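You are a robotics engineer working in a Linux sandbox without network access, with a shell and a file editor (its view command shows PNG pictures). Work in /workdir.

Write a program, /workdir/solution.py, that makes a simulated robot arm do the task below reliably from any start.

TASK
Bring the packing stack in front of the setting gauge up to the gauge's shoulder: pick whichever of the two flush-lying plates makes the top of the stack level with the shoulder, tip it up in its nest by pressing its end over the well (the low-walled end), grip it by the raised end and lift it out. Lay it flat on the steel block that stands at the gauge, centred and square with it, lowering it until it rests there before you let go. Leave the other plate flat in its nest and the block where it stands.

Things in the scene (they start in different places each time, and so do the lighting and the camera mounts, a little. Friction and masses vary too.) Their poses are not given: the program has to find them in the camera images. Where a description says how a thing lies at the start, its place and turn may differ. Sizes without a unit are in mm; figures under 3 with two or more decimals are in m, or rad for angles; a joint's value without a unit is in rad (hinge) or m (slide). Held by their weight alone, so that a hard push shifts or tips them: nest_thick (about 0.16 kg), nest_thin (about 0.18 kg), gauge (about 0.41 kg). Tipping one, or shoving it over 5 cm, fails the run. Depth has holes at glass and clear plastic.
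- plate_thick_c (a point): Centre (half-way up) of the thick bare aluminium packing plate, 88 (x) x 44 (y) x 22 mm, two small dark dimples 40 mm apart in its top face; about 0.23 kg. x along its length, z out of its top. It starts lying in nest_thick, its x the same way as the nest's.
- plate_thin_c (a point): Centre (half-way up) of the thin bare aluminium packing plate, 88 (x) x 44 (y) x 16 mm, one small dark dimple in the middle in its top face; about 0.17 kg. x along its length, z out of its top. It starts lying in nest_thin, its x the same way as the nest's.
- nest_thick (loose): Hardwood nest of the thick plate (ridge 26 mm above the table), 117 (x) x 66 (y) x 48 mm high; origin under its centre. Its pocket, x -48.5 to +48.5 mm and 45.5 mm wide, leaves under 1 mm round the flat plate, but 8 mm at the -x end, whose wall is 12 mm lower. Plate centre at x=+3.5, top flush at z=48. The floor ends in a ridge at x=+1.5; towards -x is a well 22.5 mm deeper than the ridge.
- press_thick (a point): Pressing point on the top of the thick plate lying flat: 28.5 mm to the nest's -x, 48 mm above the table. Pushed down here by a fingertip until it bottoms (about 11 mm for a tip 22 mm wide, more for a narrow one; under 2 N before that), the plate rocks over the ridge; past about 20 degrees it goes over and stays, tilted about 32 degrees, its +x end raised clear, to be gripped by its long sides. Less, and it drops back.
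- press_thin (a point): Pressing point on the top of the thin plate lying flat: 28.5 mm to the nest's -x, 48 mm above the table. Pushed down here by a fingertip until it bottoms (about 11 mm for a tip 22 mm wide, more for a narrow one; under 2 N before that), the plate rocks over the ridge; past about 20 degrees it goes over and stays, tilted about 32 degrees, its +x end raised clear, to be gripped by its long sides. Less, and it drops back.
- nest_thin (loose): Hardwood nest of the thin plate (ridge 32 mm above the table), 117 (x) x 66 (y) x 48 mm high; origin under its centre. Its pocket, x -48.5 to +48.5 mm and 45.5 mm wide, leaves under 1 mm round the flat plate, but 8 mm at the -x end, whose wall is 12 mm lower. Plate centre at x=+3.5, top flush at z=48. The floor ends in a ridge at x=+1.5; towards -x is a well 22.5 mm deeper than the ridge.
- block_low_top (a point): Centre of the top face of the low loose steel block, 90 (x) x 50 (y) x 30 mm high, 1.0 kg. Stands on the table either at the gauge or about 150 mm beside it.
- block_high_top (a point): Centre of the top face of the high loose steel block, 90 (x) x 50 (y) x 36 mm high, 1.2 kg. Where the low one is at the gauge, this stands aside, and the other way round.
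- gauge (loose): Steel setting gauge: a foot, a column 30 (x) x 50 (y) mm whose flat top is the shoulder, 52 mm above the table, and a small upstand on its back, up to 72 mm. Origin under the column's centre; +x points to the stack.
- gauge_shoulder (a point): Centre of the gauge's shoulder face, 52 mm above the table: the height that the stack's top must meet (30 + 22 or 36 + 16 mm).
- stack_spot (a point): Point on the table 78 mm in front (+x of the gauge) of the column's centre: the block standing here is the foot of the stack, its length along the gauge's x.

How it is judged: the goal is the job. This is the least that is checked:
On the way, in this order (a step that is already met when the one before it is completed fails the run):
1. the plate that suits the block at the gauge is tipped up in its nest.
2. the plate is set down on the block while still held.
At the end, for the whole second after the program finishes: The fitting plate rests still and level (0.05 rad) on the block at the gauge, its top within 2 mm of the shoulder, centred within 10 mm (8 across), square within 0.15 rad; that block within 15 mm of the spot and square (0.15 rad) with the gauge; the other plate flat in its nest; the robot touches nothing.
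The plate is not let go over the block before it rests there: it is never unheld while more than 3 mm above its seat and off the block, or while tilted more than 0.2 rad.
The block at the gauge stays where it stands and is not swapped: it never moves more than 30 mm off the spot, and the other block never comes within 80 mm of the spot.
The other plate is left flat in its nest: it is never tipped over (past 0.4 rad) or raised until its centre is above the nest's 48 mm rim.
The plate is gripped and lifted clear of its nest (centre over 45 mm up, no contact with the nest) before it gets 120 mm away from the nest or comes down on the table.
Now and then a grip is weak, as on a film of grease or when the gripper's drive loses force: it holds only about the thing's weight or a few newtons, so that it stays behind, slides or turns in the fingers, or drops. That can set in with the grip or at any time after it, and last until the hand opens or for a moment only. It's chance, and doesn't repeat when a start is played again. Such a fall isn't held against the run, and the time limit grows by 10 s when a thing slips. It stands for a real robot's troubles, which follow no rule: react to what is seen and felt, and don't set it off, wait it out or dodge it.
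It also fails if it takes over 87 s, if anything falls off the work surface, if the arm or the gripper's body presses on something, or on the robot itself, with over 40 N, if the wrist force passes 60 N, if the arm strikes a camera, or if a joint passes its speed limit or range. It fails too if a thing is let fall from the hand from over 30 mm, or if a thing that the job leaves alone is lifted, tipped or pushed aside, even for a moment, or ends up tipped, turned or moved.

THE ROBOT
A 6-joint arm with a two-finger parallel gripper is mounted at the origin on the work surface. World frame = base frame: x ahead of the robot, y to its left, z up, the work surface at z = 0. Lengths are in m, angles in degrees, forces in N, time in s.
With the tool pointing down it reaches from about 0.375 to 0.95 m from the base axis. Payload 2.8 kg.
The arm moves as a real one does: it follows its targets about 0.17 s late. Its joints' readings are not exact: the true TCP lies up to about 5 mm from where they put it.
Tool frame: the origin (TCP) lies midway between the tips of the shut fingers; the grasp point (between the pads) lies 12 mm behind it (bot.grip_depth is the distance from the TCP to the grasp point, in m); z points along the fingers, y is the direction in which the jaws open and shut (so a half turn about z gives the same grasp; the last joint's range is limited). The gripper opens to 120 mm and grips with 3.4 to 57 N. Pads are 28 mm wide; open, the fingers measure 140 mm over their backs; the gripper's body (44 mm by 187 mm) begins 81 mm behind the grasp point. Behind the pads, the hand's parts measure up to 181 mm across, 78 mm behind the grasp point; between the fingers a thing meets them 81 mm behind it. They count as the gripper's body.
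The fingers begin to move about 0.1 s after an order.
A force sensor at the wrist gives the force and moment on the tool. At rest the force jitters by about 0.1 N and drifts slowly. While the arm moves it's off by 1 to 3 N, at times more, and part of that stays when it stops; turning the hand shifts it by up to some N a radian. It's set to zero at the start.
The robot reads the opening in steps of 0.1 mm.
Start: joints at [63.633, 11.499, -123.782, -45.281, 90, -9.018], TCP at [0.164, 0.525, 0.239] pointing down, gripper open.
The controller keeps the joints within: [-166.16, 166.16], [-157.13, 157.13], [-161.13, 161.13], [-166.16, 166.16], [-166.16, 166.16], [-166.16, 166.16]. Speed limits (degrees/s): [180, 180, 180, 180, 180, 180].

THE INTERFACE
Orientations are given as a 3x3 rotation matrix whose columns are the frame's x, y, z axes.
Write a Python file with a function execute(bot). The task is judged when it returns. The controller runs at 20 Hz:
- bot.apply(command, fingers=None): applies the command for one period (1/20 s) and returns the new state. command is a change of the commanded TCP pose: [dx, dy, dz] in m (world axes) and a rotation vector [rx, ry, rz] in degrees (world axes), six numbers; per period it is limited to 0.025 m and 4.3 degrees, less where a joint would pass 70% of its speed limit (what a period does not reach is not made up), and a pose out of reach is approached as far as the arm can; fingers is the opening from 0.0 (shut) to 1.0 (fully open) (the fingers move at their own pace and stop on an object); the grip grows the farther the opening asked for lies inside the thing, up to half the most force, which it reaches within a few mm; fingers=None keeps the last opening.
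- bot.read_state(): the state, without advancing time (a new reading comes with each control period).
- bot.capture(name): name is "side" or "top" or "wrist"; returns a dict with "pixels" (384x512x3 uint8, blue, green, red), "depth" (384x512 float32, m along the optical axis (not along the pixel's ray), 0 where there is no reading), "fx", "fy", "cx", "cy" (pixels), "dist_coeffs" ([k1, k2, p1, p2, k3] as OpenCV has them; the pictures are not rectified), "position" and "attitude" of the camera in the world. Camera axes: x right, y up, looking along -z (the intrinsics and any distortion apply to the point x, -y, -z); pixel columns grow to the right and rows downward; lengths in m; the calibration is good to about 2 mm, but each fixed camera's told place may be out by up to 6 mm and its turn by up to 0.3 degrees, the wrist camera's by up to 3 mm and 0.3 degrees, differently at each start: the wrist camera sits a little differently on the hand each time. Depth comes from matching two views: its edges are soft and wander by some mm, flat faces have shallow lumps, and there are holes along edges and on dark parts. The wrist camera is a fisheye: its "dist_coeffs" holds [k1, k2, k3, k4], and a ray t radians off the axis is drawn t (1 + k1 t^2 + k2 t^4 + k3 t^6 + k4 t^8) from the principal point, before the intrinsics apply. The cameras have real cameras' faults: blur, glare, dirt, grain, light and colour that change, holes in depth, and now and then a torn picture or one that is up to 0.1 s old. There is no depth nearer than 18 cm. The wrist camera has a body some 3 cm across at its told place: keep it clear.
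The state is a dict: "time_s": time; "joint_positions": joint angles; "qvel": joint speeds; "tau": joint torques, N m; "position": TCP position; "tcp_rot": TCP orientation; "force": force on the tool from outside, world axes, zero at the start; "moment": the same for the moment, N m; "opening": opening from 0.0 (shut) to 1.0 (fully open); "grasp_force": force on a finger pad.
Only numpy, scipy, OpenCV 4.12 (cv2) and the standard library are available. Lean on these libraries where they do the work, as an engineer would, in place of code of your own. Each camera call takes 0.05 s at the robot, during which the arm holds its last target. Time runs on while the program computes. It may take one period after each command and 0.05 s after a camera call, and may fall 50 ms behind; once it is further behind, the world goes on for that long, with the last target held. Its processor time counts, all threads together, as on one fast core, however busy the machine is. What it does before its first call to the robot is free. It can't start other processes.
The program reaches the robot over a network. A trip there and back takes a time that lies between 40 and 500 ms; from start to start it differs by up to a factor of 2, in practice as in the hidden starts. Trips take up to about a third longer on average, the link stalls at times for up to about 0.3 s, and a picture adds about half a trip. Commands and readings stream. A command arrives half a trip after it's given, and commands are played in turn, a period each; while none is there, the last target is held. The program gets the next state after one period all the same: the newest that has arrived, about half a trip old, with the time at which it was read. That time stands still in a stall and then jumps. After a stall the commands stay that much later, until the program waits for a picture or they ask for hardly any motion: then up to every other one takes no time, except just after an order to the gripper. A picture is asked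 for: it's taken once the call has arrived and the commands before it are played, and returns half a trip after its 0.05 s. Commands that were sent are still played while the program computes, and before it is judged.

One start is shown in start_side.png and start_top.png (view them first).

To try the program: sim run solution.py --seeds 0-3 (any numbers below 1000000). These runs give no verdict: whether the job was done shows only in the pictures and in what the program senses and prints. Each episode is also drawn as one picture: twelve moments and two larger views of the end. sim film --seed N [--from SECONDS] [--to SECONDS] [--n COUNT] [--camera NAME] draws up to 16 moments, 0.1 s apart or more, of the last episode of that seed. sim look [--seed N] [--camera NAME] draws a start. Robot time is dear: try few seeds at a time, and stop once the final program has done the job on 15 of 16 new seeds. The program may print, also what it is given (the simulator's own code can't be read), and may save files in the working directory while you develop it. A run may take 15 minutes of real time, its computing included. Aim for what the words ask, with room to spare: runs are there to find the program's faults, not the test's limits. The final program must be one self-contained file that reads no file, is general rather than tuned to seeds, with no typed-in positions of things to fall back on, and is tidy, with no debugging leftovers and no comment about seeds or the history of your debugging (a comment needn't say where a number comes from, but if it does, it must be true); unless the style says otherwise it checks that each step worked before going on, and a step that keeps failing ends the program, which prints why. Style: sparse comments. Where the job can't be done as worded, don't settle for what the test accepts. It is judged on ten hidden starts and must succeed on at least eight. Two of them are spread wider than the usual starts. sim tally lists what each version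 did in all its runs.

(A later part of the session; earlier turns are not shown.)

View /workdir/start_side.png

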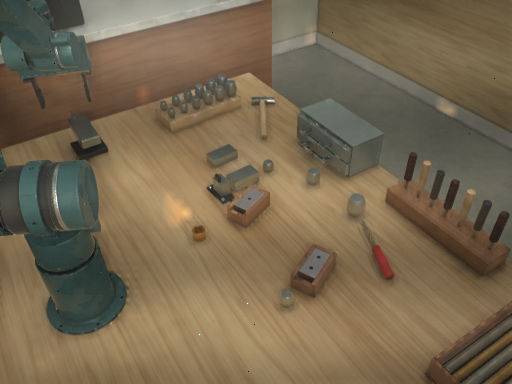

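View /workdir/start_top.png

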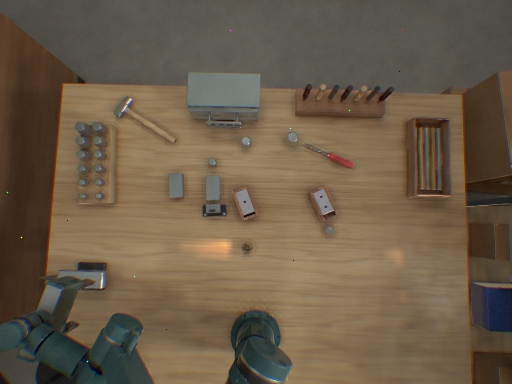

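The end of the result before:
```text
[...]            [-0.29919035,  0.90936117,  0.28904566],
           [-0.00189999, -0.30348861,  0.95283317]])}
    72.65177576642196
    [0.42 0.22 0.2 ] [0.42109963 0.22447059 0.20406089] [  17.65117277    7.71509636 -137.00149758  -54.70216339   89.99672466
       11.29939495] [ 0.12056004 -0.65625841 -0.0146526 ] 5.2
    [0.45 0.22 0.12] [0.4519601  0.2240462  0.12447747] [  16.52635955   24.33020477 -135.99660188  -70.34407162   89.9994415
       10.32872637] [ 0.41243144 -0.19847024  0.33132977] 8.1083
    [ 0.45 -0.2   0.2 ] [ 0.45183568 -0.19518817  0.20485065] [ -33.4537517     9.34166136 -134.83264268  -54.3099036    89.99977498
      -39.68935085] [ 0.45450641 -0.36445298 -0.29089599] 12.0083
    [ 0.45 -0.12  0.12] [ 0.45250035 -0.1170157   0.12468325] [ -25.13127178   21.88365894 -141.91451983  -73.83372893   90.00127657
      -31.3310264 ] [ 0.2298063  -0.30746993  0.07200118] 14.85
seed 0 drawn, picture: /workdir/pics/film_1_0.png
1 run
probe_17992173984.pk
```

```bash
cd /workdir; cat > v.py <<'E'
import pickle,glob,cv2,numpy as np
np.set_printoptions(precision=4,suppress=True,linewidth=200)
out,log=pickle.load(open(sorted(glob.glob('d/probe*'))[0],'rb'))
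for n,c,s in out:
    if n=='wrist':
        R=s['tcp_rot'];print(s['time_s'],s['position'],R.T@(c['position']-s['position']),(R.T@c['attitude']).ravel())
for s in log[:70:2]+log[-32:]: print(s['time_s'],s['position'],s['force'],s['opening'],s['grasp_force'])
rows=[]
for i in (4,6,8,10):
    c=out[i][1];d=c['depth'];lo,hi=np.percentile(d[d>0],[1,99])
    v=cv2.applyColorMap(np.clip((d-lo)/(hi-lo)*255,0,255).astype('u1'),cv2.COLORMAP_TURBO);v[d==0]=0
    rows.append(np.vstack([c['pixels'],v]))
cv2.imwrite('m.png',np.hstack(rows))
cv2.imwrite('m2.png',np.hstack([out[-2][1]['pixels'],out[-1][1]['pixels']]))
E
python3 v.py
```

View /workdir/m.png

View /workdir/m2.png

```text
2.0583 [0.162  0.521  0.2345] [ 0.0837  0.0091 -0.1624] [-0.001   0.9561  0.2929  1.      0.0009  0.0005  0.0002  0.2929 -0.9561]
5.8833 [0.4219 0.224  0.204 ] [ 0.0837  0.009  -0.1624] [-0.0009  0.9562  0.2929  1.      0.0008  0.0004  0.0002  0.2929 -0.9562]
6.4417 [0.422  0.224  0.2041] [ 0.0837  0.0091 -0.1624] [-0.001   0.9561  0.2929  1.      0.0009  0.0004  0.0001  0.2929 -0.9561]
8.75 [0.452  0.224  0.1241] [ 0.0837  0.009  -0.1625] [-0.0011  0.9562  0.2928  1.      0.001   0.0005  0.0002  0.2928 -0.9562]
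9.3333 [0.452  0.224  0.1241] [ 0.0837  0.0091 -0.1624] [-0.001   0.9561  0.2929  1.      0.0009  0.0004  0.0002  0.2929 -0.9561]
12.6167 [ 0.452  -0.196   0.2041] [ 0.0837  0.0089 -0.1625] [-0.0009  0.9562  0.2928  1.      0.0008  0.0003  0.      0.2928 -0.9562]
13.175 [ 0.452  -0.196   0.2041] [ 0.0837  0.0091 -0.1624] [-0.001   0.9561  0.2929  1.      0.0009  0.0004  0.0002  0.2929 -0.9561]
15.425 [ 0.452  -0.116   0.1241] [ 0.0838  0.0092 -0.1626] [-0.0011  0.9562  0.2927  1.      0.0011  0.0003  0.      0.2927 -0.9562]
15.925 [ 0.452  -0.116   0.1241] [ 0.0837  0.0091 -0.1624] [-0.0011  0.9561  0.2929  1.      0.001   0.0004  0.0001  0.2929 -0.9561]
18.0583 [ 0.452  -0.116   0.1241] [ 0.0837  0.0091 -0.1624] [-0.001   0.9561  0.2929  1.      0.0009  0.0004  0.0001  0.2929 -0.9561]
2.1083 [0.162  0.5211 0.2345] [-0.0481 -0.0765  0.0544] 1.0001332445036641 0.0
2.1917 [0.162  0.5211 0.2345] [-0.0666 -0.1023 -0.0335] 1.0001332445036641 0.0
2.325 [0.162  0.521  0.2345] [ 0.0148 -0.0988 -0.0013] 1.0001332445036641 0.0
2.4 [0.162  0.521  0.2345] [-0.0037  0.0062  0.0498] 1.0001332445036641 0.0
2.4833 [0.162  0.5211 0.2345] [-0.0313 -0.0897  0.0472] 1.0001332445036641 0.0
2.6417 [0.1623 0.5212 0.2357] [-0.6002  0.3546 -0.1064] 1.0001332445036641 0.0
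2.6833 [0.1636 0.5209 0.2364] [-0.5568  0.1461 -0.7539] 1.0001332445036641 0.0
2.7833 [0.1686 0.5185 0.238 ] [ 0.47    0.7647 -0.4549] 1.0001332445036641 0.0
2.8833 [0.1746 0.5114 0.2368] [-0.1876 -0.4109  0.1436] 1.0001332445036641 0.0
3.0167 [0.1852 0.4999 0.2356] [-0.9358 -1.2549  1.1425] 1.0001332445036641 0.0
3.1417 [0.1936 0.4902 0.2345] [-0.7273  0.4981  0.0519] 1.0001332445036641 0.0
3.2417 [0.2015 0.4817 0.2338] [0.1111 0.175  0.6346] 1.0001332445036641 0.0
3.2833 [0.2057 0.4767 0.2332] [ 0.2225  0.1276 -0.0516] 1.0001332445036641 0.0
3.3833 [0.2172 0.4632 0.2315] [-0.4515  0.1058 -0.5412] 1.0001332445036641 0.0
3.5167 [0.2348 0.4429 0.2293] [ 0.6705  0.9377 -0.7879] 1.0001332445036641 0.0
3.6333 [0.2515 0.4236 0.2272] [-0.9916 -0.004  -1.6383] 1.0001332445036641 0.0
3.7167 [0.2639 0.4092 0.2257] [-0.5272 -0.3862  0.0912] 1.0001332445036641 0.0
3.8417 [0.2829 0.3871 0.2232] [0.9913 0.5294 0.6768] 1.0001332445036641 0.0
3.9167 [0.2944 0.3737 0.2217] [ 0.5991  0.2365 -1.0205] 1.0001332445036641 0.0
3.9833 [0.3047 0.3617 0.2204] [-0.9313  0.3381  1.0271] 1.0001332445036641 0.0
4.1333 [0.3274 0.3352 0.2174] [ 0.2743 -2.5678 -0.4346] 1.0001332445036641 0.0
4.1917 [0.336  0.3251 0.2167] [ 1.1687 -1.3842  0.1969] 1.0001332445036641 0.0
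4.2917 [0.3507 0.3087 0.2164] [-0.0643  0.0506  0.1841] 1.0001332445036641 0.0
4.4167 [0.3681 0.2893 0.2161] [-0.8751  0.2688  0.4111] 1.0001332445036641 0.0
4.525 [0.3809 0.2734 0.214 ] [ 1.02    0.7509 -0.3509] 1.0001332445036641 0.0
4.6167 [0.3898 0.261  0.2116] [ 0.4418 -0.6019  0.0965] 1.0001332445036641 0.0
4.675 [0.3947 0.2537 0.21  ] [ 0.4146 -1.4088  0.0363] 1.0001332445036641 0.0
4.7583 [0.4007 0.2445 0.2076] [-0.3365 -1.1568  0.1631] 1.0001332445036641 0.0
4.925 [0.4136 0.232  0.2056] [ 0.8126 -0.1741  0.5726] 1.0001332445036641 0.0
4.975 [0.4162 0.2294 0.205 ] [ 0.515  -0.8328 -0.0498] 1.0001332445036641 0.0
5.125 [0.4204 0.2251 0.2042] [-0.2943 -0.4343 -0.2326] 1.0001332445036641 0.0
5.1833 [0.421  0.2246 0.2041] [ 0.1397 -0.7552 -0.013 ] 1.0001332445036641 0.0
6.475 [0.422  0.224  0.2041] [ 0.1157 -0.1211  0.2263] 1.0001332445036641 0.0
6.5917 [0.422  0.224  0.2041] [ 0.1696 -0.1874  0.0992] 1.0001332445036641 0.0
6.6917 [0.422  0.224  0.2041] [ 0.1462 -0.2359  0.1768] 1.0001332445036641 0.0
14.8 [ 0.4525 -0.1173  0.1248] [ 0.3177 -0.2402  0.2467] 1.0001332445036641 0.0
14.85 [ 0.4525 -0.117   0.1247] [ 0.2298 -0.3075  0.072 ] 1.0001332445036641 0.0
15.95 [ 0.452  -0.116   0.1241] [ 0.3349 -0.388   0.2202] 1.0001332445036641 0.0
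16.0 [ 0.452  -0.116   0.1241] [ 0.3816 -0.4431  0.2397] 1.0001332445036641 0.0
16.05 [ 0.4519 -0.116   0.1241] [ 0.2636 -0.4473  0.1838] 1.0001332445036641 0.0
16.1417 [ 0.452  -0.116   0.1241] [ 0.3659 -0.4152  0.2299] 1.0001332445036641 0.0
16.2 [ 0.452  -0.116   0.1241] [ 0.3182 -0.4608  0.1877] 1.0001332445036641 0.0
16.25 [ 0.452  -0.116   0.1241] [ 0.3293 -0.437   0.1779] 1.0001332445036641 0.0
16.3 [ 0.452  -0.116   0.1241] [ 0.3537 -0.4849  0.1618] 1.0001332445036641 0.0
16.3083 [ 0.452  -0.116   0.1241] [ 0.2848 -0.5361  0.238 ] 1.0001332445036641 0.0
16.3333 [ 0.452  -0.116   0.1241] [ 0.2742 -0.4624  0.2576] 1.0001332445036641 0.0
16.3833 [ 0.4519 -0.116   0.1241] [ 0.2826 -0.4428  0.2615] 0.9908727514990006 0.0
16.4917 [ 0.452  -0.116   0.1241] [ 0.3253 -0.4759  0.2276] 0.7987175216522318 0.0
16.5417 [ 0.4519 -0.116   0.124 ] [ 0.2901 -0.4829  0.2131] 0.6841189207195203 0.0
16.5917 [ 0.452  -0.116   0.1241] [ 0.2974 -0.488   0.1881] 0.5672051965356428 0.0
16.6417 [ 0.452  -0.116   0.1241] [ 0.3023 -0.4094  0.2601] 0.4479763491005995 0.0
16.6833 [ 0.452  -0.116   0.1241] [ 0.2817 -0.3993  0.1566] 0.3495836109260492 0.0
16.6917 [ 0.452  -0.116   0.1241] [ 0.2612 -0.3595  0.2107] 0.3299050632911392 0.0
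16.7417 [ 0.452  -0.116   0.1241] [ 0.3216 -0.4836  0.2447] 0.21067621585609592 0.0
16.7917 [ 0.452  -0.116   0.1241] [ 0.2762 -0.502   0.1408] 0.09376249167221852 0.0
16.875 [ 0.452 -0.116  0.124] [ 0.3365 -0.3901  0.2041] 0.016205862758161223 0.0
16.925 [ 0.452  -0.116   0.1241] [ 0.3588 -0.4544  0.2431] 0.005787808127914723 0.0
16.975 [ 0.452  -0.116   0.1241] [ 0.2945 -0.4673  0.2333] 0.0034726848767488334 0.0
17.025 [ 0.452  -0.116   0.1241] [ 0.2841 -0.4912  0.2495] 0.0034726848767488334 0.0
17.0917 [ 0.452  -0.116   0.1241] [ 0.3234 -0.4753  0.314 ] 0.0034726848767488334 0.0
17.1417 [ 0.452  -0.116   0.1241] [ 0.3505 -0.3783  0.2565] 0.0034726848767488334 0.0
17.1917 [ 0.452  -0.116   0.1241] [ 0.321  -0.4578  0.2874] 0.0034726848767488334 0.0
17.2417 [ 0.452  -0.116   0.1241] [ 0.3515 -0.4063  0.2635] 0.0034726848767488334 0.0
17.2917 [ 0.452  -0.116   0.1241] [ 0.2948 -0.5578  0.2654] 0.0034726848767488334 0.0
17.3167 [ 0.452  -0.116   0.1241] [ 0.3751 -0.4844  0.2175] 0.0034726848767488334 0.0
17.35 [ 0.452  -0.116   0.1241] [ 0.3398 -0.445   0.1845] 0.0034726848767488334 0.0
17.4 [ 0.452  -0.116   0.1241] [ 0.2162 -0.4592  0.2767] 0.0034726848767488334 0.0
```

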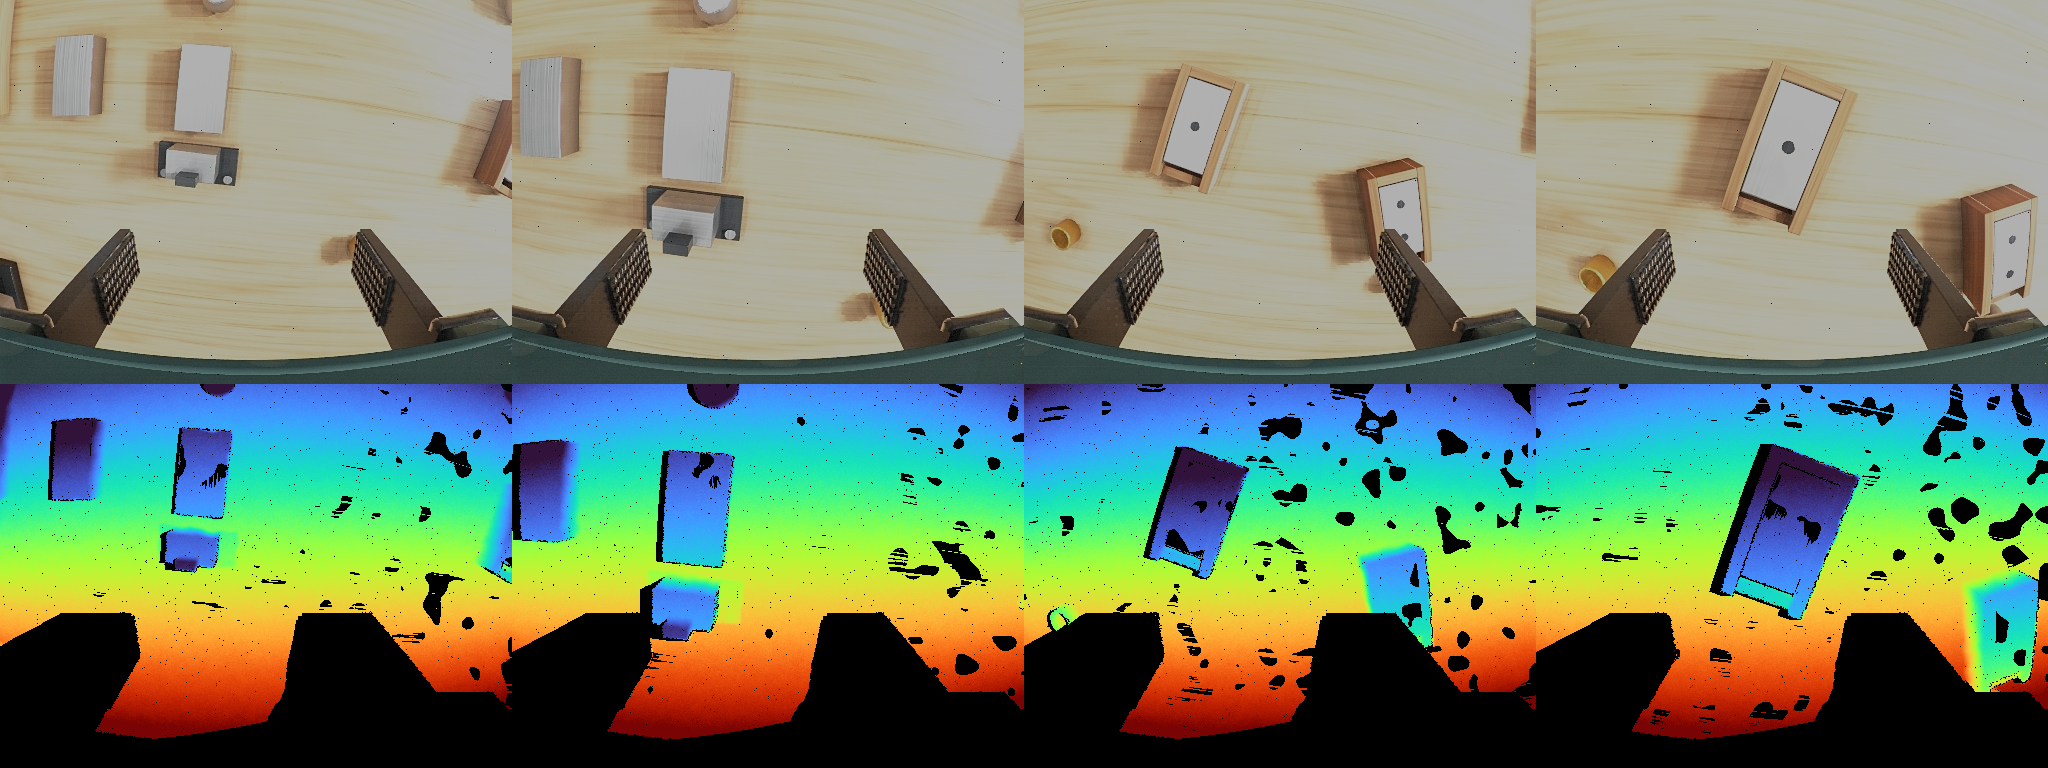

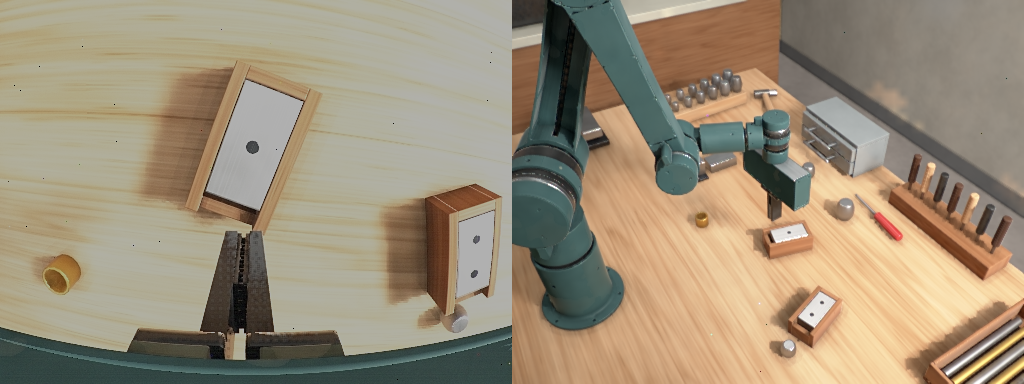

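```bash
cd /workdir; cat > probe2.py <<'E'
import numpy as np, pickle, time
def execute(bot):
    out=[(n,bot.capture(n),bot.read_state()) for n in ('top','side','wrist')]
    f=f'/workdir/d/st_{int(time.time()*100)}.pk'; print(f,out[-1][2]['time_s'])
    pickle.dump(out,open(f,'wb'))
E
sim run probe2.py --seeds 1-12 | grep -v peaks
cat > geo.py <<'E'
import numpy as np,cv2
np.set_printoptions(precision=4,suppress=True,linewidth=200)
def cloud(c,fish):
    K=np.array([[c['fx'],0,c['cx']],[0,c['fy'],c['cy']],[0,0,1]])
    uv=np.mgrid[:384,:512][::-1].reshape(2,-1).T.astype('f8')[:,None]
    n=(cv2.fisheye.undistortPoints if fish else cv2.undistortPoints)(uv,K,np.array(c['dist_coeffs'])).reshape(384,512,2)
    r=np.dstack([n[...,0],-n[...,1],-np.ones((384,512))])
    P=(r*c['depth'][...,None])@c['attitude'].T+c['position'];P[c['depth']==0]=np.nan
    return P
def col(z,lo,hi):
    v=cv2.applyColorMap(np.clip((np.nan_to_num(z)-lo)/(hi-lo)*255,0,255).astype('u1'),cv2.COLORMAP_TURBO);v[np.isnan(z)]=0;return v
E
cat > v.py <<'E'
import pickle,glob
from geo import *
rows=[]
for f in sorted(glob.glob('d/st_*')):
    o=pickle.load(open(f,'rb'));c=o[0][1];P=cloud(c,0)
    w,s=o[2][1:];R=s['tcp_rot'];print(f,R.T@(w['position']-s['position']),(R.T@w['attitude']).ravel(),w['fx'],w['cx'],w['cy'],s['position'],np.nanpercentile(P[85:105,200:240,2],50))
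    rows.append(cv2.resize(np.hstack([c['pixels'][60:280,100:420],col(P[60:280,100:420,2],-.02,.08)]),None,fx=1.5,fy=1.5))
cv2.imwrite('m.png',np.vstack([np.hstack(rows[i:i+2]) for i in range(0,12,2)]))
E
python3 v.py
```

View /workdir/m.png

```text
seed 1: ran (3.27 s)
  printed:
    /workdir/d/st_179921747745.pk 1.675
seed 2: ran (3.48 s)
  printed:
    /workdir/d/st_179921747932.pk 1.95
seed 3: ran (3.82 s)
  printed:
    /workdir/d/st_179921747887.pk 2.1583
seed 4: ran (4.15 s)
  printed:
    /workdir/d/st_179921747997.pk 2.6
seed 5: ran (3.13 s)
  printed:
    /workdir/d/st_179921748575.pk 1.6583
seed 6: ran (3.23 s)
  printed:
    /workdir/d/st_179921749038.pk 1.7083
seed 7: ran (4.07 s)
  printed:
    /workdir/d/st_179921749124.pk 2.5083
seed 8: ran (3.68 s)
  printed:
    /workdir/d/st_179921749093.pk 2.1667
seed 9: ran (4.06 s)
  printed:
    /workdir/d/st_179921749704.pk 2.4667
seed 10: ran (3.93 s)
  printed:
    /workdir/d/st_179921749962.pk 2.3667
seed 11: ran (3.23 s)
  printed:
    /workdir/d/st_179921750031.pk 1.6917
seed 12: ran (3.88 s)
  printed:
    /workdir/d/st_179921750093.pk 2.2917
12 run
d/st_179921747745.pk [ 0.0837  0.009  -0.1624] [-0.001   0.9561  0.2929  1.      0.0009  0.0004  0.0001  0.2929 -0.9561] 335.44000000000005 255.5 191.5 [0.162  0.521  0.2345] 0.11388989983931141
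d/st_179921747887.pk [ 0.0837  0.0091 -0.1624] [-0.001   0.9562  0.2929  1.      0.001   0.0004  0.0001  0.2929 -0.9562] 335.44000000000005 255.5 191.5 [0.162  0.521  0.2345] 0.1221410801160897
d/st_179921747932.pk [ 0.0837  0.0091 -0.1624] [-0.001   0.9561  0.2929  1.      0.001   0.0005  0.0002  0.2929 -0.9561] 335.44000000000005 255.5 191.5 [0.162  0.5211 0.2345] 0.12190810486791315
d/st_179921747997.pk [ 0.0837  0.009  -0.1624] [-0.001   0.9561  0.2929  1.      0.0009  0.0004  0.0002  0.2929 -0.9561] 335.44000000000005 255.5 191.5 [0.1621 0.521  0.2345] 0.11331905717979351
d/st_179921748575.pk [ 0.0837  0.0091 -0.1624] [-0.001   0.9561  0.2929  1.      0.0009  0.0005  0.0002  0.2929 -0.9561] 335.44000000000005 255.5 191.5 [0.162  0.5211 0.2345] 0.11922394175203754
d/st_179921749038.pk [ 0.0837  0.0091 -0.1624] [-0.001   0.9561  0.2929  1.      0.001   0.0004  0.0001  0.2929 -0.9561] 335.44000000000005 255.5 191.5 [0.162  0.5211 0.2345] 0.1164757068815574
d/st_179921749093.pk [ 0.0837  0.009  -0.1624] [-0.001   0.9561  0.2929  1.      0.0009  0.0004  0.0002  0.2929 -0.9561] 335.44000000000005 255.5 191.5 [0.162  0.5211 0.2345] 0.12342775265160788
d/st_179921749124.pk [ 0.0837  0.0091 -0.1624] [-0.0011  0.9562  0.2929  1.      0.001   0.0005  0.0002  0.2929 -0.9562] 335.44000000000005 255.5 191.5 [0.162  0.521  0.2345] 0.12201109915006558
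d/st_179921749704.pk [ 0.0837  0.009  -0.1624] [-0.001   0.9562  0.2928  1.      0.0009  0.0004  0.0001  0.2928 -0.9562] 335.44000000000005 255.5 191.5 [0.162  0.521  0.2345] 0.1181380047688857
d/st_179921749962.pk [ 0.0837  0.0091 -0.1624] [-0.0011  0.9561  0.2929  1.      0.001   0.0004  0.0001  0.2929 -0.9561] 335.44000000000005 255.5 191.5 [0.162  0.5211 0.2345] 0.11869151015347401
d/st_179921750031.pk [ 0.0837  0.0091 -0.1624] [-0.001   0.9562  0.2929  1.      0.0009  0.0004  0.0001  0.2929 -0.9562] 335.44000000000005 255.5 191.5 [0.162  0.521  0.2345] 0.12037531533904433
d/st_179921750093.pk [ 0.0837  0.009  -0.1624] [-0.001   0.9561  0.2929  1.      0.0009  0.0004  0.0001  0.2929 -0.9561] 335.44000000000005 255.5 191.5 [0.162  0.5211 0.2345] 0.11781872845565755
```

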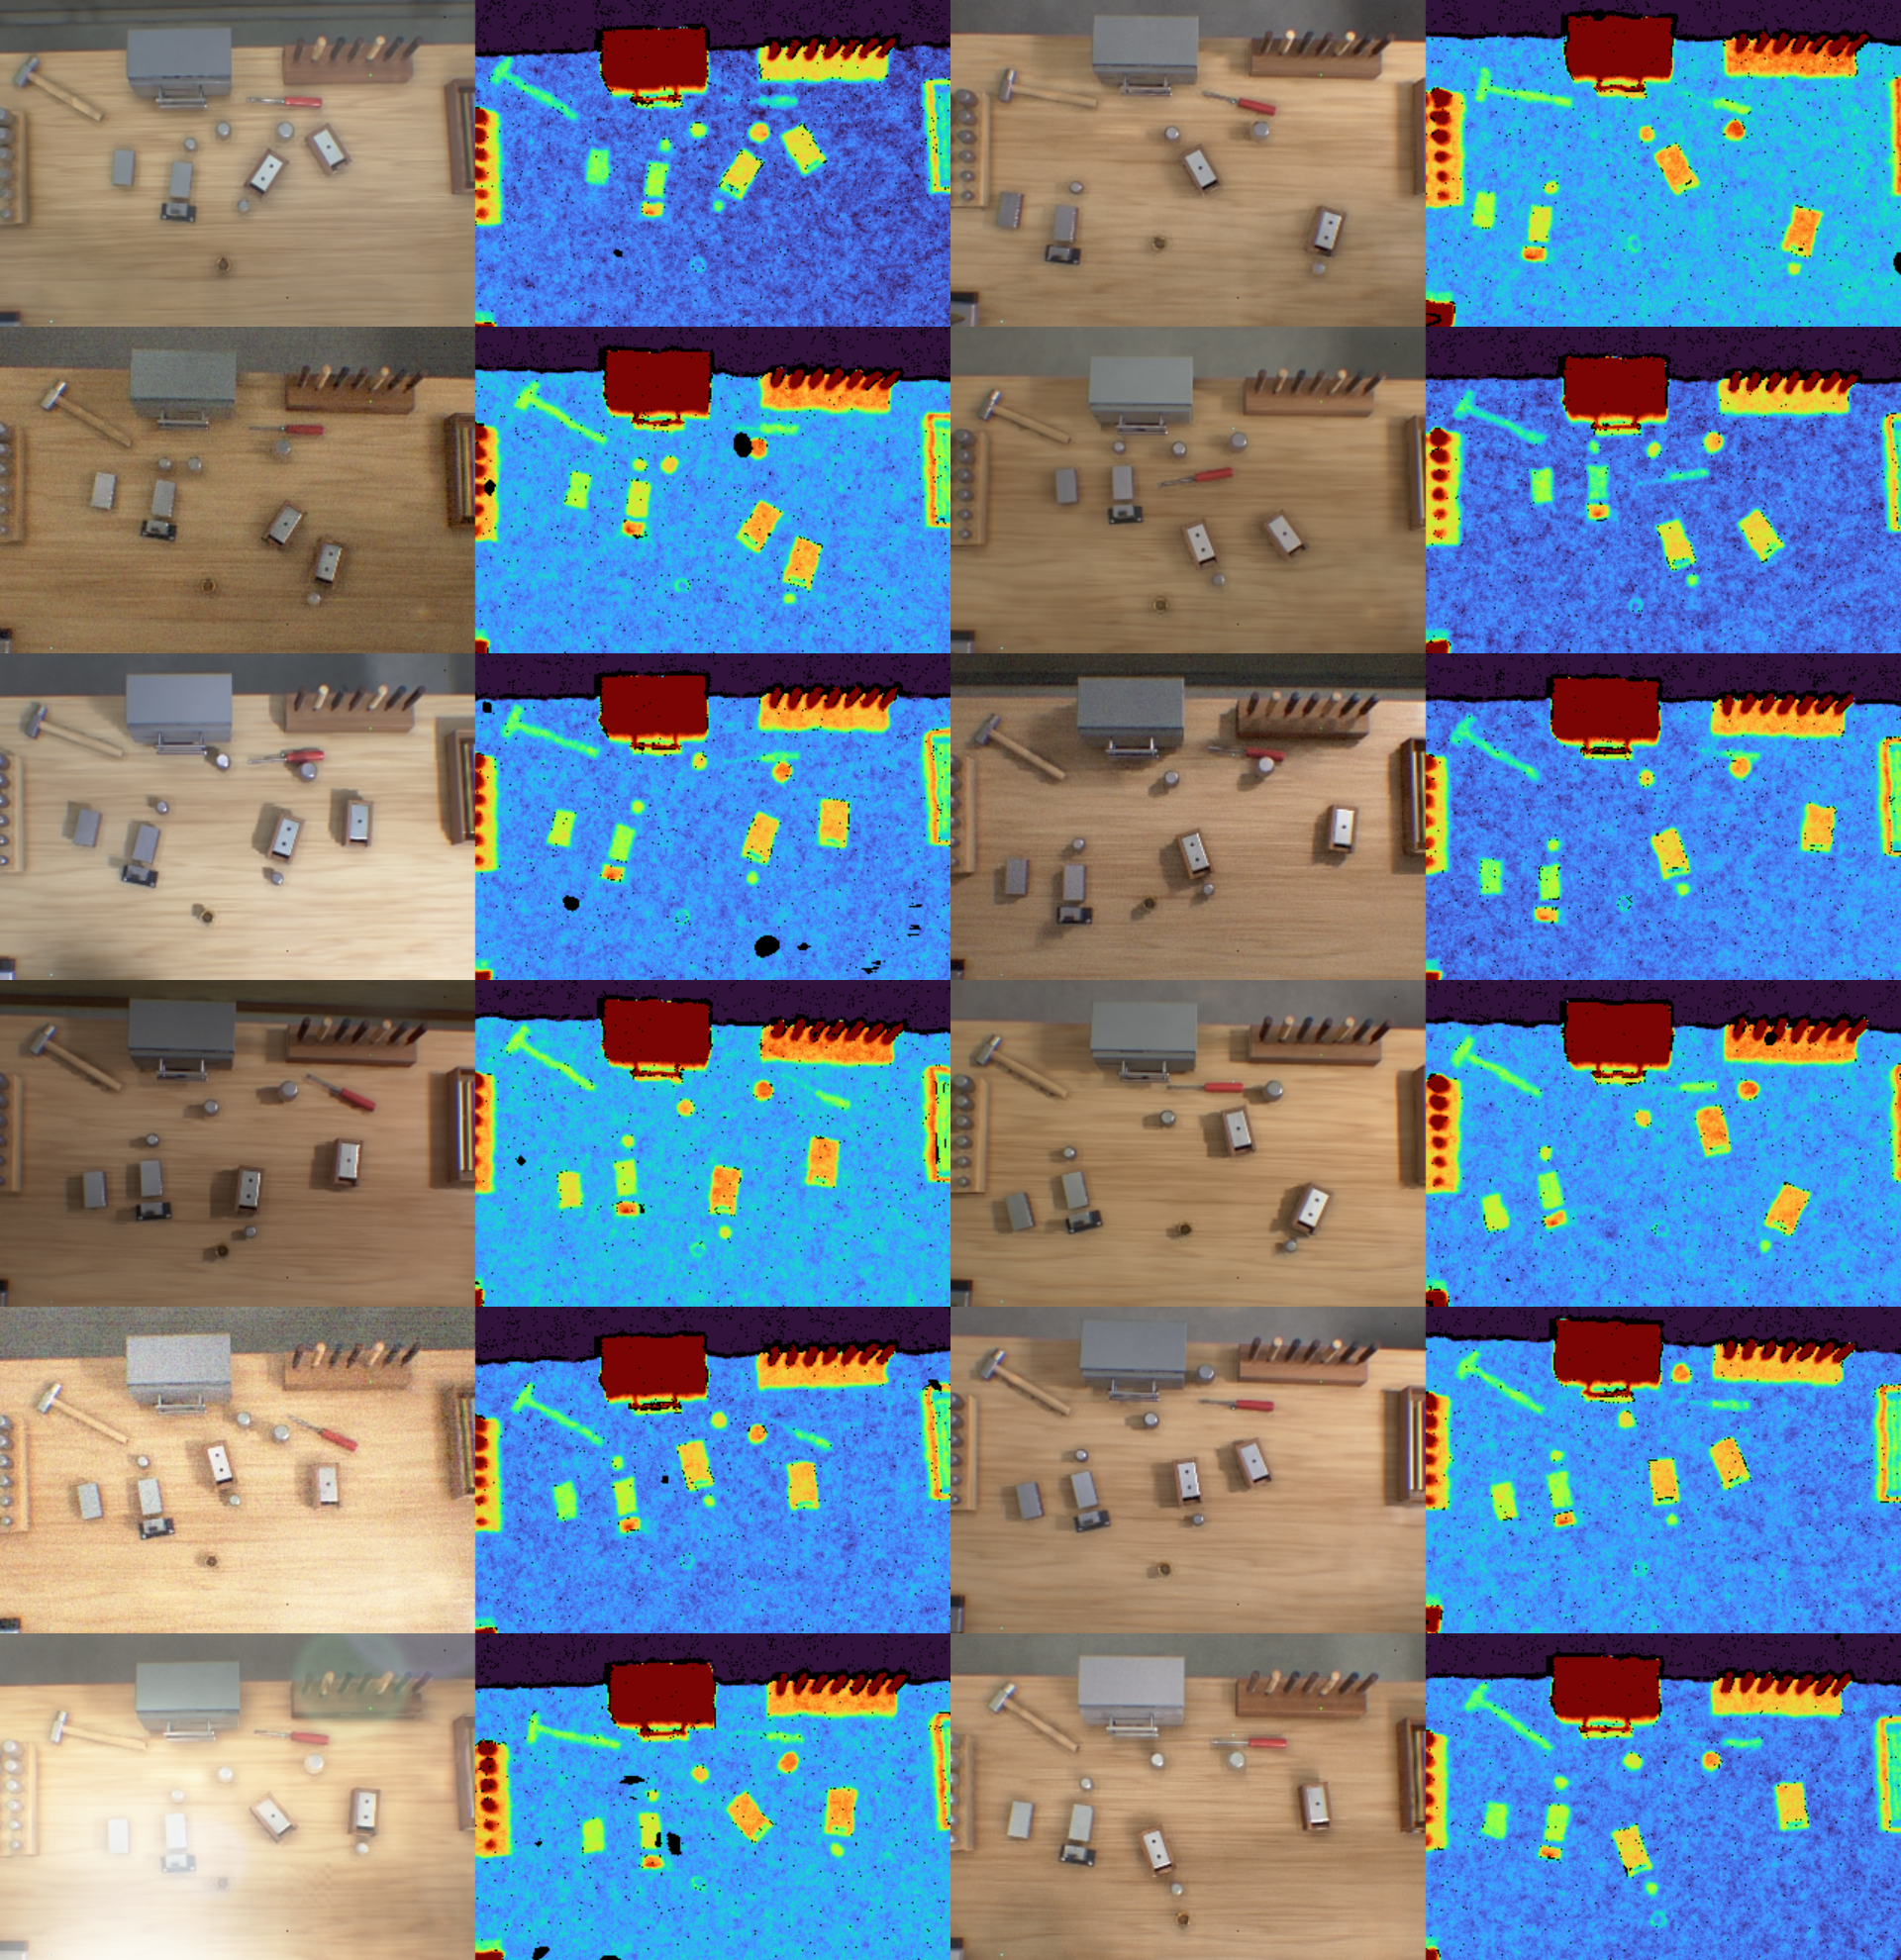

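```bash
cd /workdir; cat > v.py <<'E'
import pickle,glob
from geo import *
rows=[]
def plane(P):
    Q=P[::3,::3].reshape(-1,3);Q=Q[np.isfinite(Q[:,2])];m=abs(Q[:,2])<.015
    A=np.c_[Q[:,:2]-Q[m,:2].mean(0),np.ones(len(Q))]
    for t in (.008,.005,.004,.004):
        k=np.linalg.lstsq(A[m],Q[m,2],rcond=None)[0];m=abs(A@k-Q[:,2])<t
    return k,(A@k-Q[:,2])[m].std()
for f in sorted(glob.glob('d/st_*')):
    o=pickle.load(open(f,'rb'));c=o[2][1];P=cloud(c,1);print(plane(P))
    rows.append(cv2.resize(c['pixels'][205:335,40:460],None,fx=1.5,fy=1.5))
cv2.imwrite('m.png',np.vstack([np.hstack(rows[i:i+3]) for i in range(0,12,3)]))
out,log=pickle.load(open(sorted(glob.glob('d/probe*'))[0],'rb'))
rows=[]
for i in (4,6,7,10):
    P=cloud(out[i][1],1);print(plane(P));rows.append(np.vstack([col(P[...,2],-.005,.06),col(P[...,2],-.008,.008)]))
a=cv2.resize(out[10][1]['pixels'][215:345,40:190],None,fx=4,fy=4,interpolation=cv2.INTER_CUBIC)
b=cv2.resize(out[10][1]['pixels'][215:345,320:470],None,fx=4,fy=4,interpolation=cv2.INTER_CUBIC)
c=cv2.resize(out[12][1]['pixels'][215:345,130:342],None,fx=4,fy=4,interpolation=cv2.INTER_CUBIC)
cv2.imwrite('m2.png',np.vstack([np.hstack(rows),np.hstack([a,b,c])]))
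E
python3 v.py
```

View /workdir/m.png

View /workdir/m2.png

```text
(array([-0.0044, -0.0061, -0.0032]), np.float64(0.0008880735648052285))
(array([-0.0054, -0.006 , -0.002 ]), np.float64(0.0008967215290038481))
(array([-0.0003, -0.0059, -0.0044]), np.float64(0.0008907986171538101))
(array([-0.0043, -0.0063, -0.0051]), np.float64(0.0008842228026067202))
(array([-0.0022, -0.0052, -0.0037]), np.float64(0.0008927852214966889))
(array([-0.0047, -0.0061, -0.001 ]), np.float64(0.000887511028172275))
(array([-0.0005, -0.007 , -0.0019]), np.float64(0.0008858211436085371))
(array([-0.0027, -0.0085, -0.0025]), np.float64(0.0009077853316255939))
(array([-0.0008, -0.0027, -0.0009]), np.float64(0.0008959452840177655))
(array([-0.0051, -0.0045, -0.0049]), np.float64(0.0009007435448254008))
(array([ 0.0011, -0.0076, -0.0044]), np.float64(0.0008928693880272418))
(array([-0.0052, -0.0052, -0.0004]), np.float64(0.0009021143402804027))
(array([-0.007 ,  0.0022, -0.001 ]), np.float64(0.0008472494965449531))
(array([-0.0071,  0.0024, -0.0009]), np.float64(0.0007630568081879997))
(array([-0.0069,  0.0023, -0.0009]), np.float64(0.000762799726468473))
(array([-0.0069,  0.007 , -0.0007]), np.float64(0.0007595306601983831))
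```

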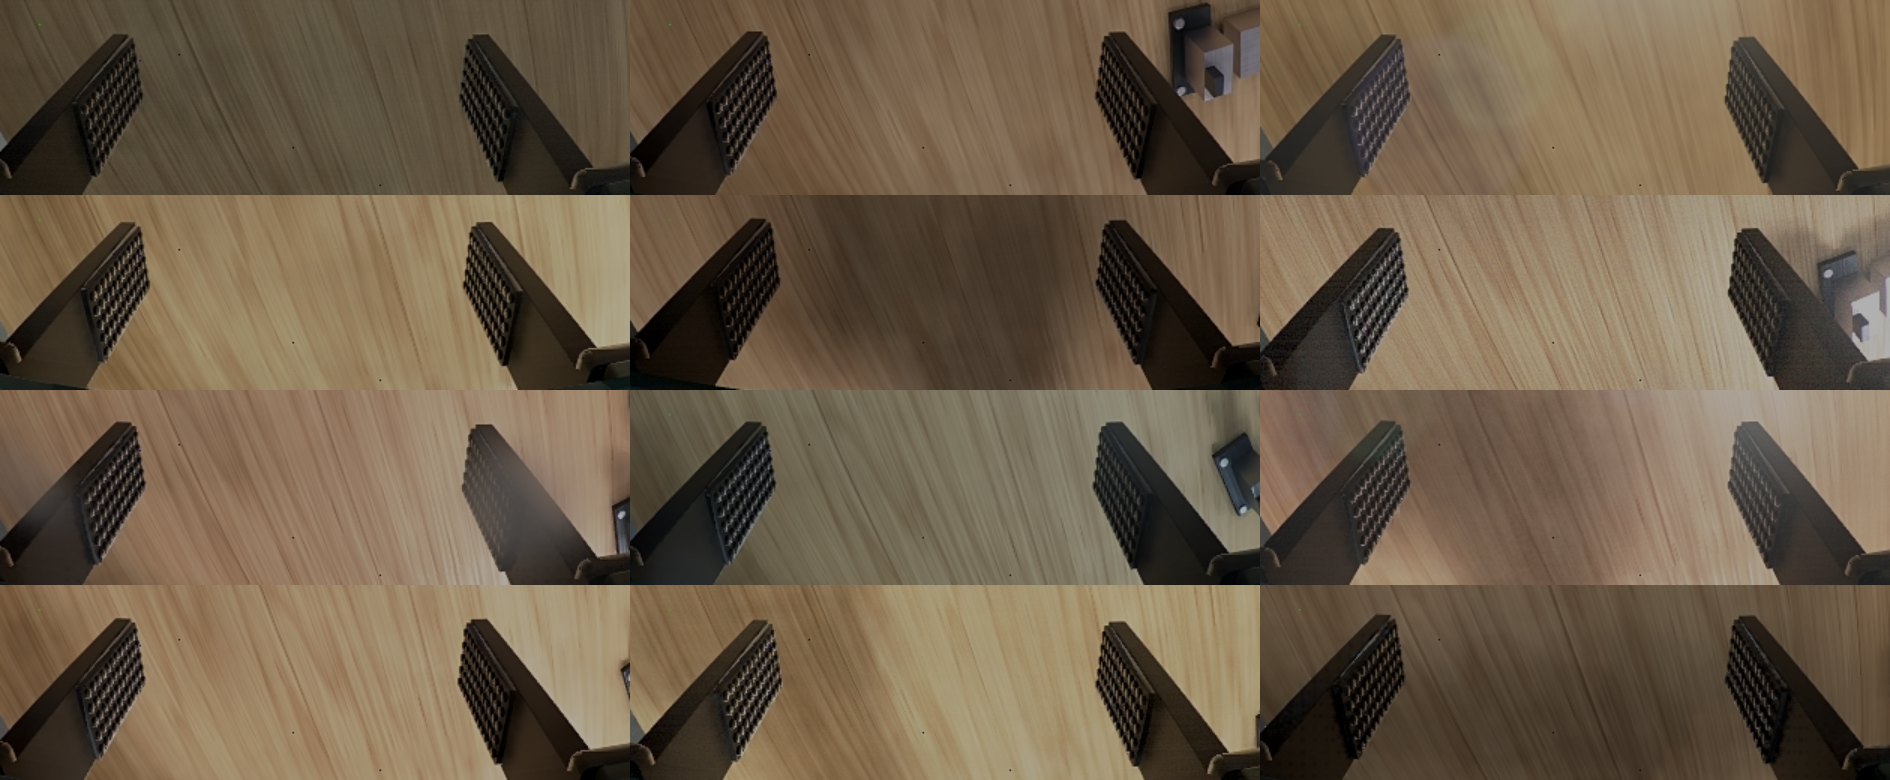

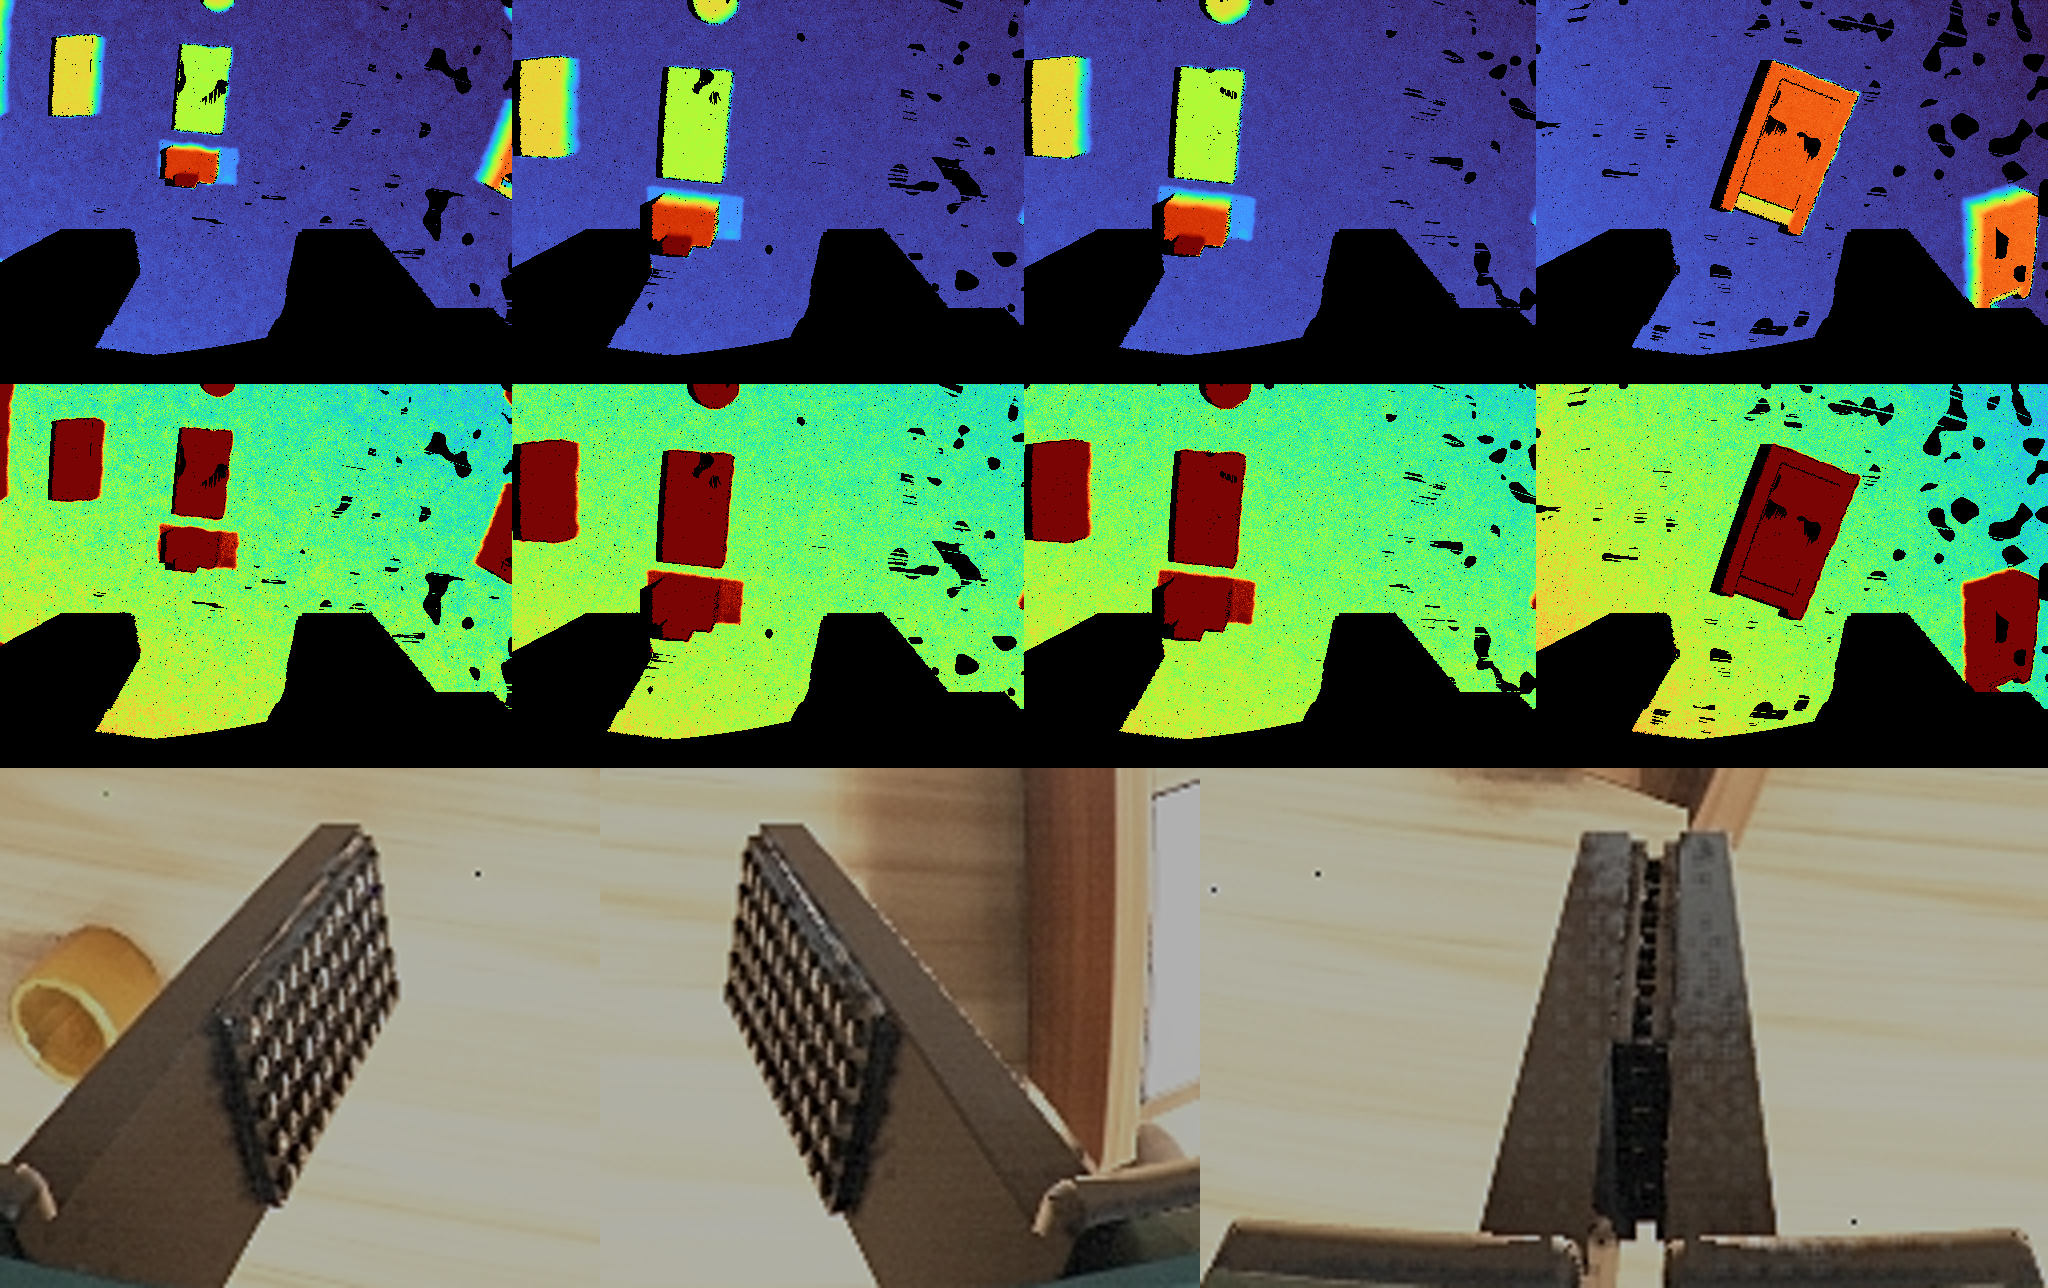

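```bash
cd /workdir; cat > v.py <<'E'
import pickle,glob
from geo import *
from scipy.optimize import least_squares
from scipy.ndimage import map_coordinates
out,log=pickle.load(open(sorted(glob.glob('d/probe*'))[0],'rb'))
c,s=out[10][1:];R=s['tcp_rot'];t=R.T@(c['position']-s['position']);A=R.T@c['attitude']
K=np.array([[c['fx'],0,c['cx']],[0,c['fy'],c['cy']],[0,0,1]])
def ray(u,v):
    n=cv2.fisheye.undistortPoints(np.array([[[u,v]]],'f8'),K,c['dist_coeffs']).ravel();return A@[n[0],-n[1],-1]
for l,r in (((133.4,232.1),(356.4,232.6)),((139.4,270.1),(350.9,270.1)),((109.1,323.9),(379.1,325.6))):
    a,b=ray(*l),ray(*r);k=.12/(b[1]-a[1]);print((t+k*a)*1e3,(t+k*b)*1e3)
for p in ((119.1,229.1),(129.6,229.1),(360.1,229.1),(370.4,229.1)):
    a=ray(*p);print((t+a*(-t[2]/a[2]))*1e3)
for p in ((42.1,310.1),(439.6,312.6)):
    a=ray(*p);print((t+a*((.014-t[0])/a[0]))*1e3)
E
python3 v.py
```

```text
[ 12.3116 -57.0821  -4.1332] [12.2415 62.9179 -4.1113]
[-11.766  -57.2535  -3.7302] [-11.2806  62.7465  -3.5382]
[-11.6499 -56.6332 -53.7404] [-11.3311  63.3668 -53.5995]
[ 12.0054 -67.4441   0.    ]
[ 12.208  -60.8815   0.    ]
[12.4281 66.2367  0.    ]
[12.2561 72.3472  0.    ]
[ 14.     -68.1711 -81.1856]
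[ 14.      73.5717 -79.9542]
```

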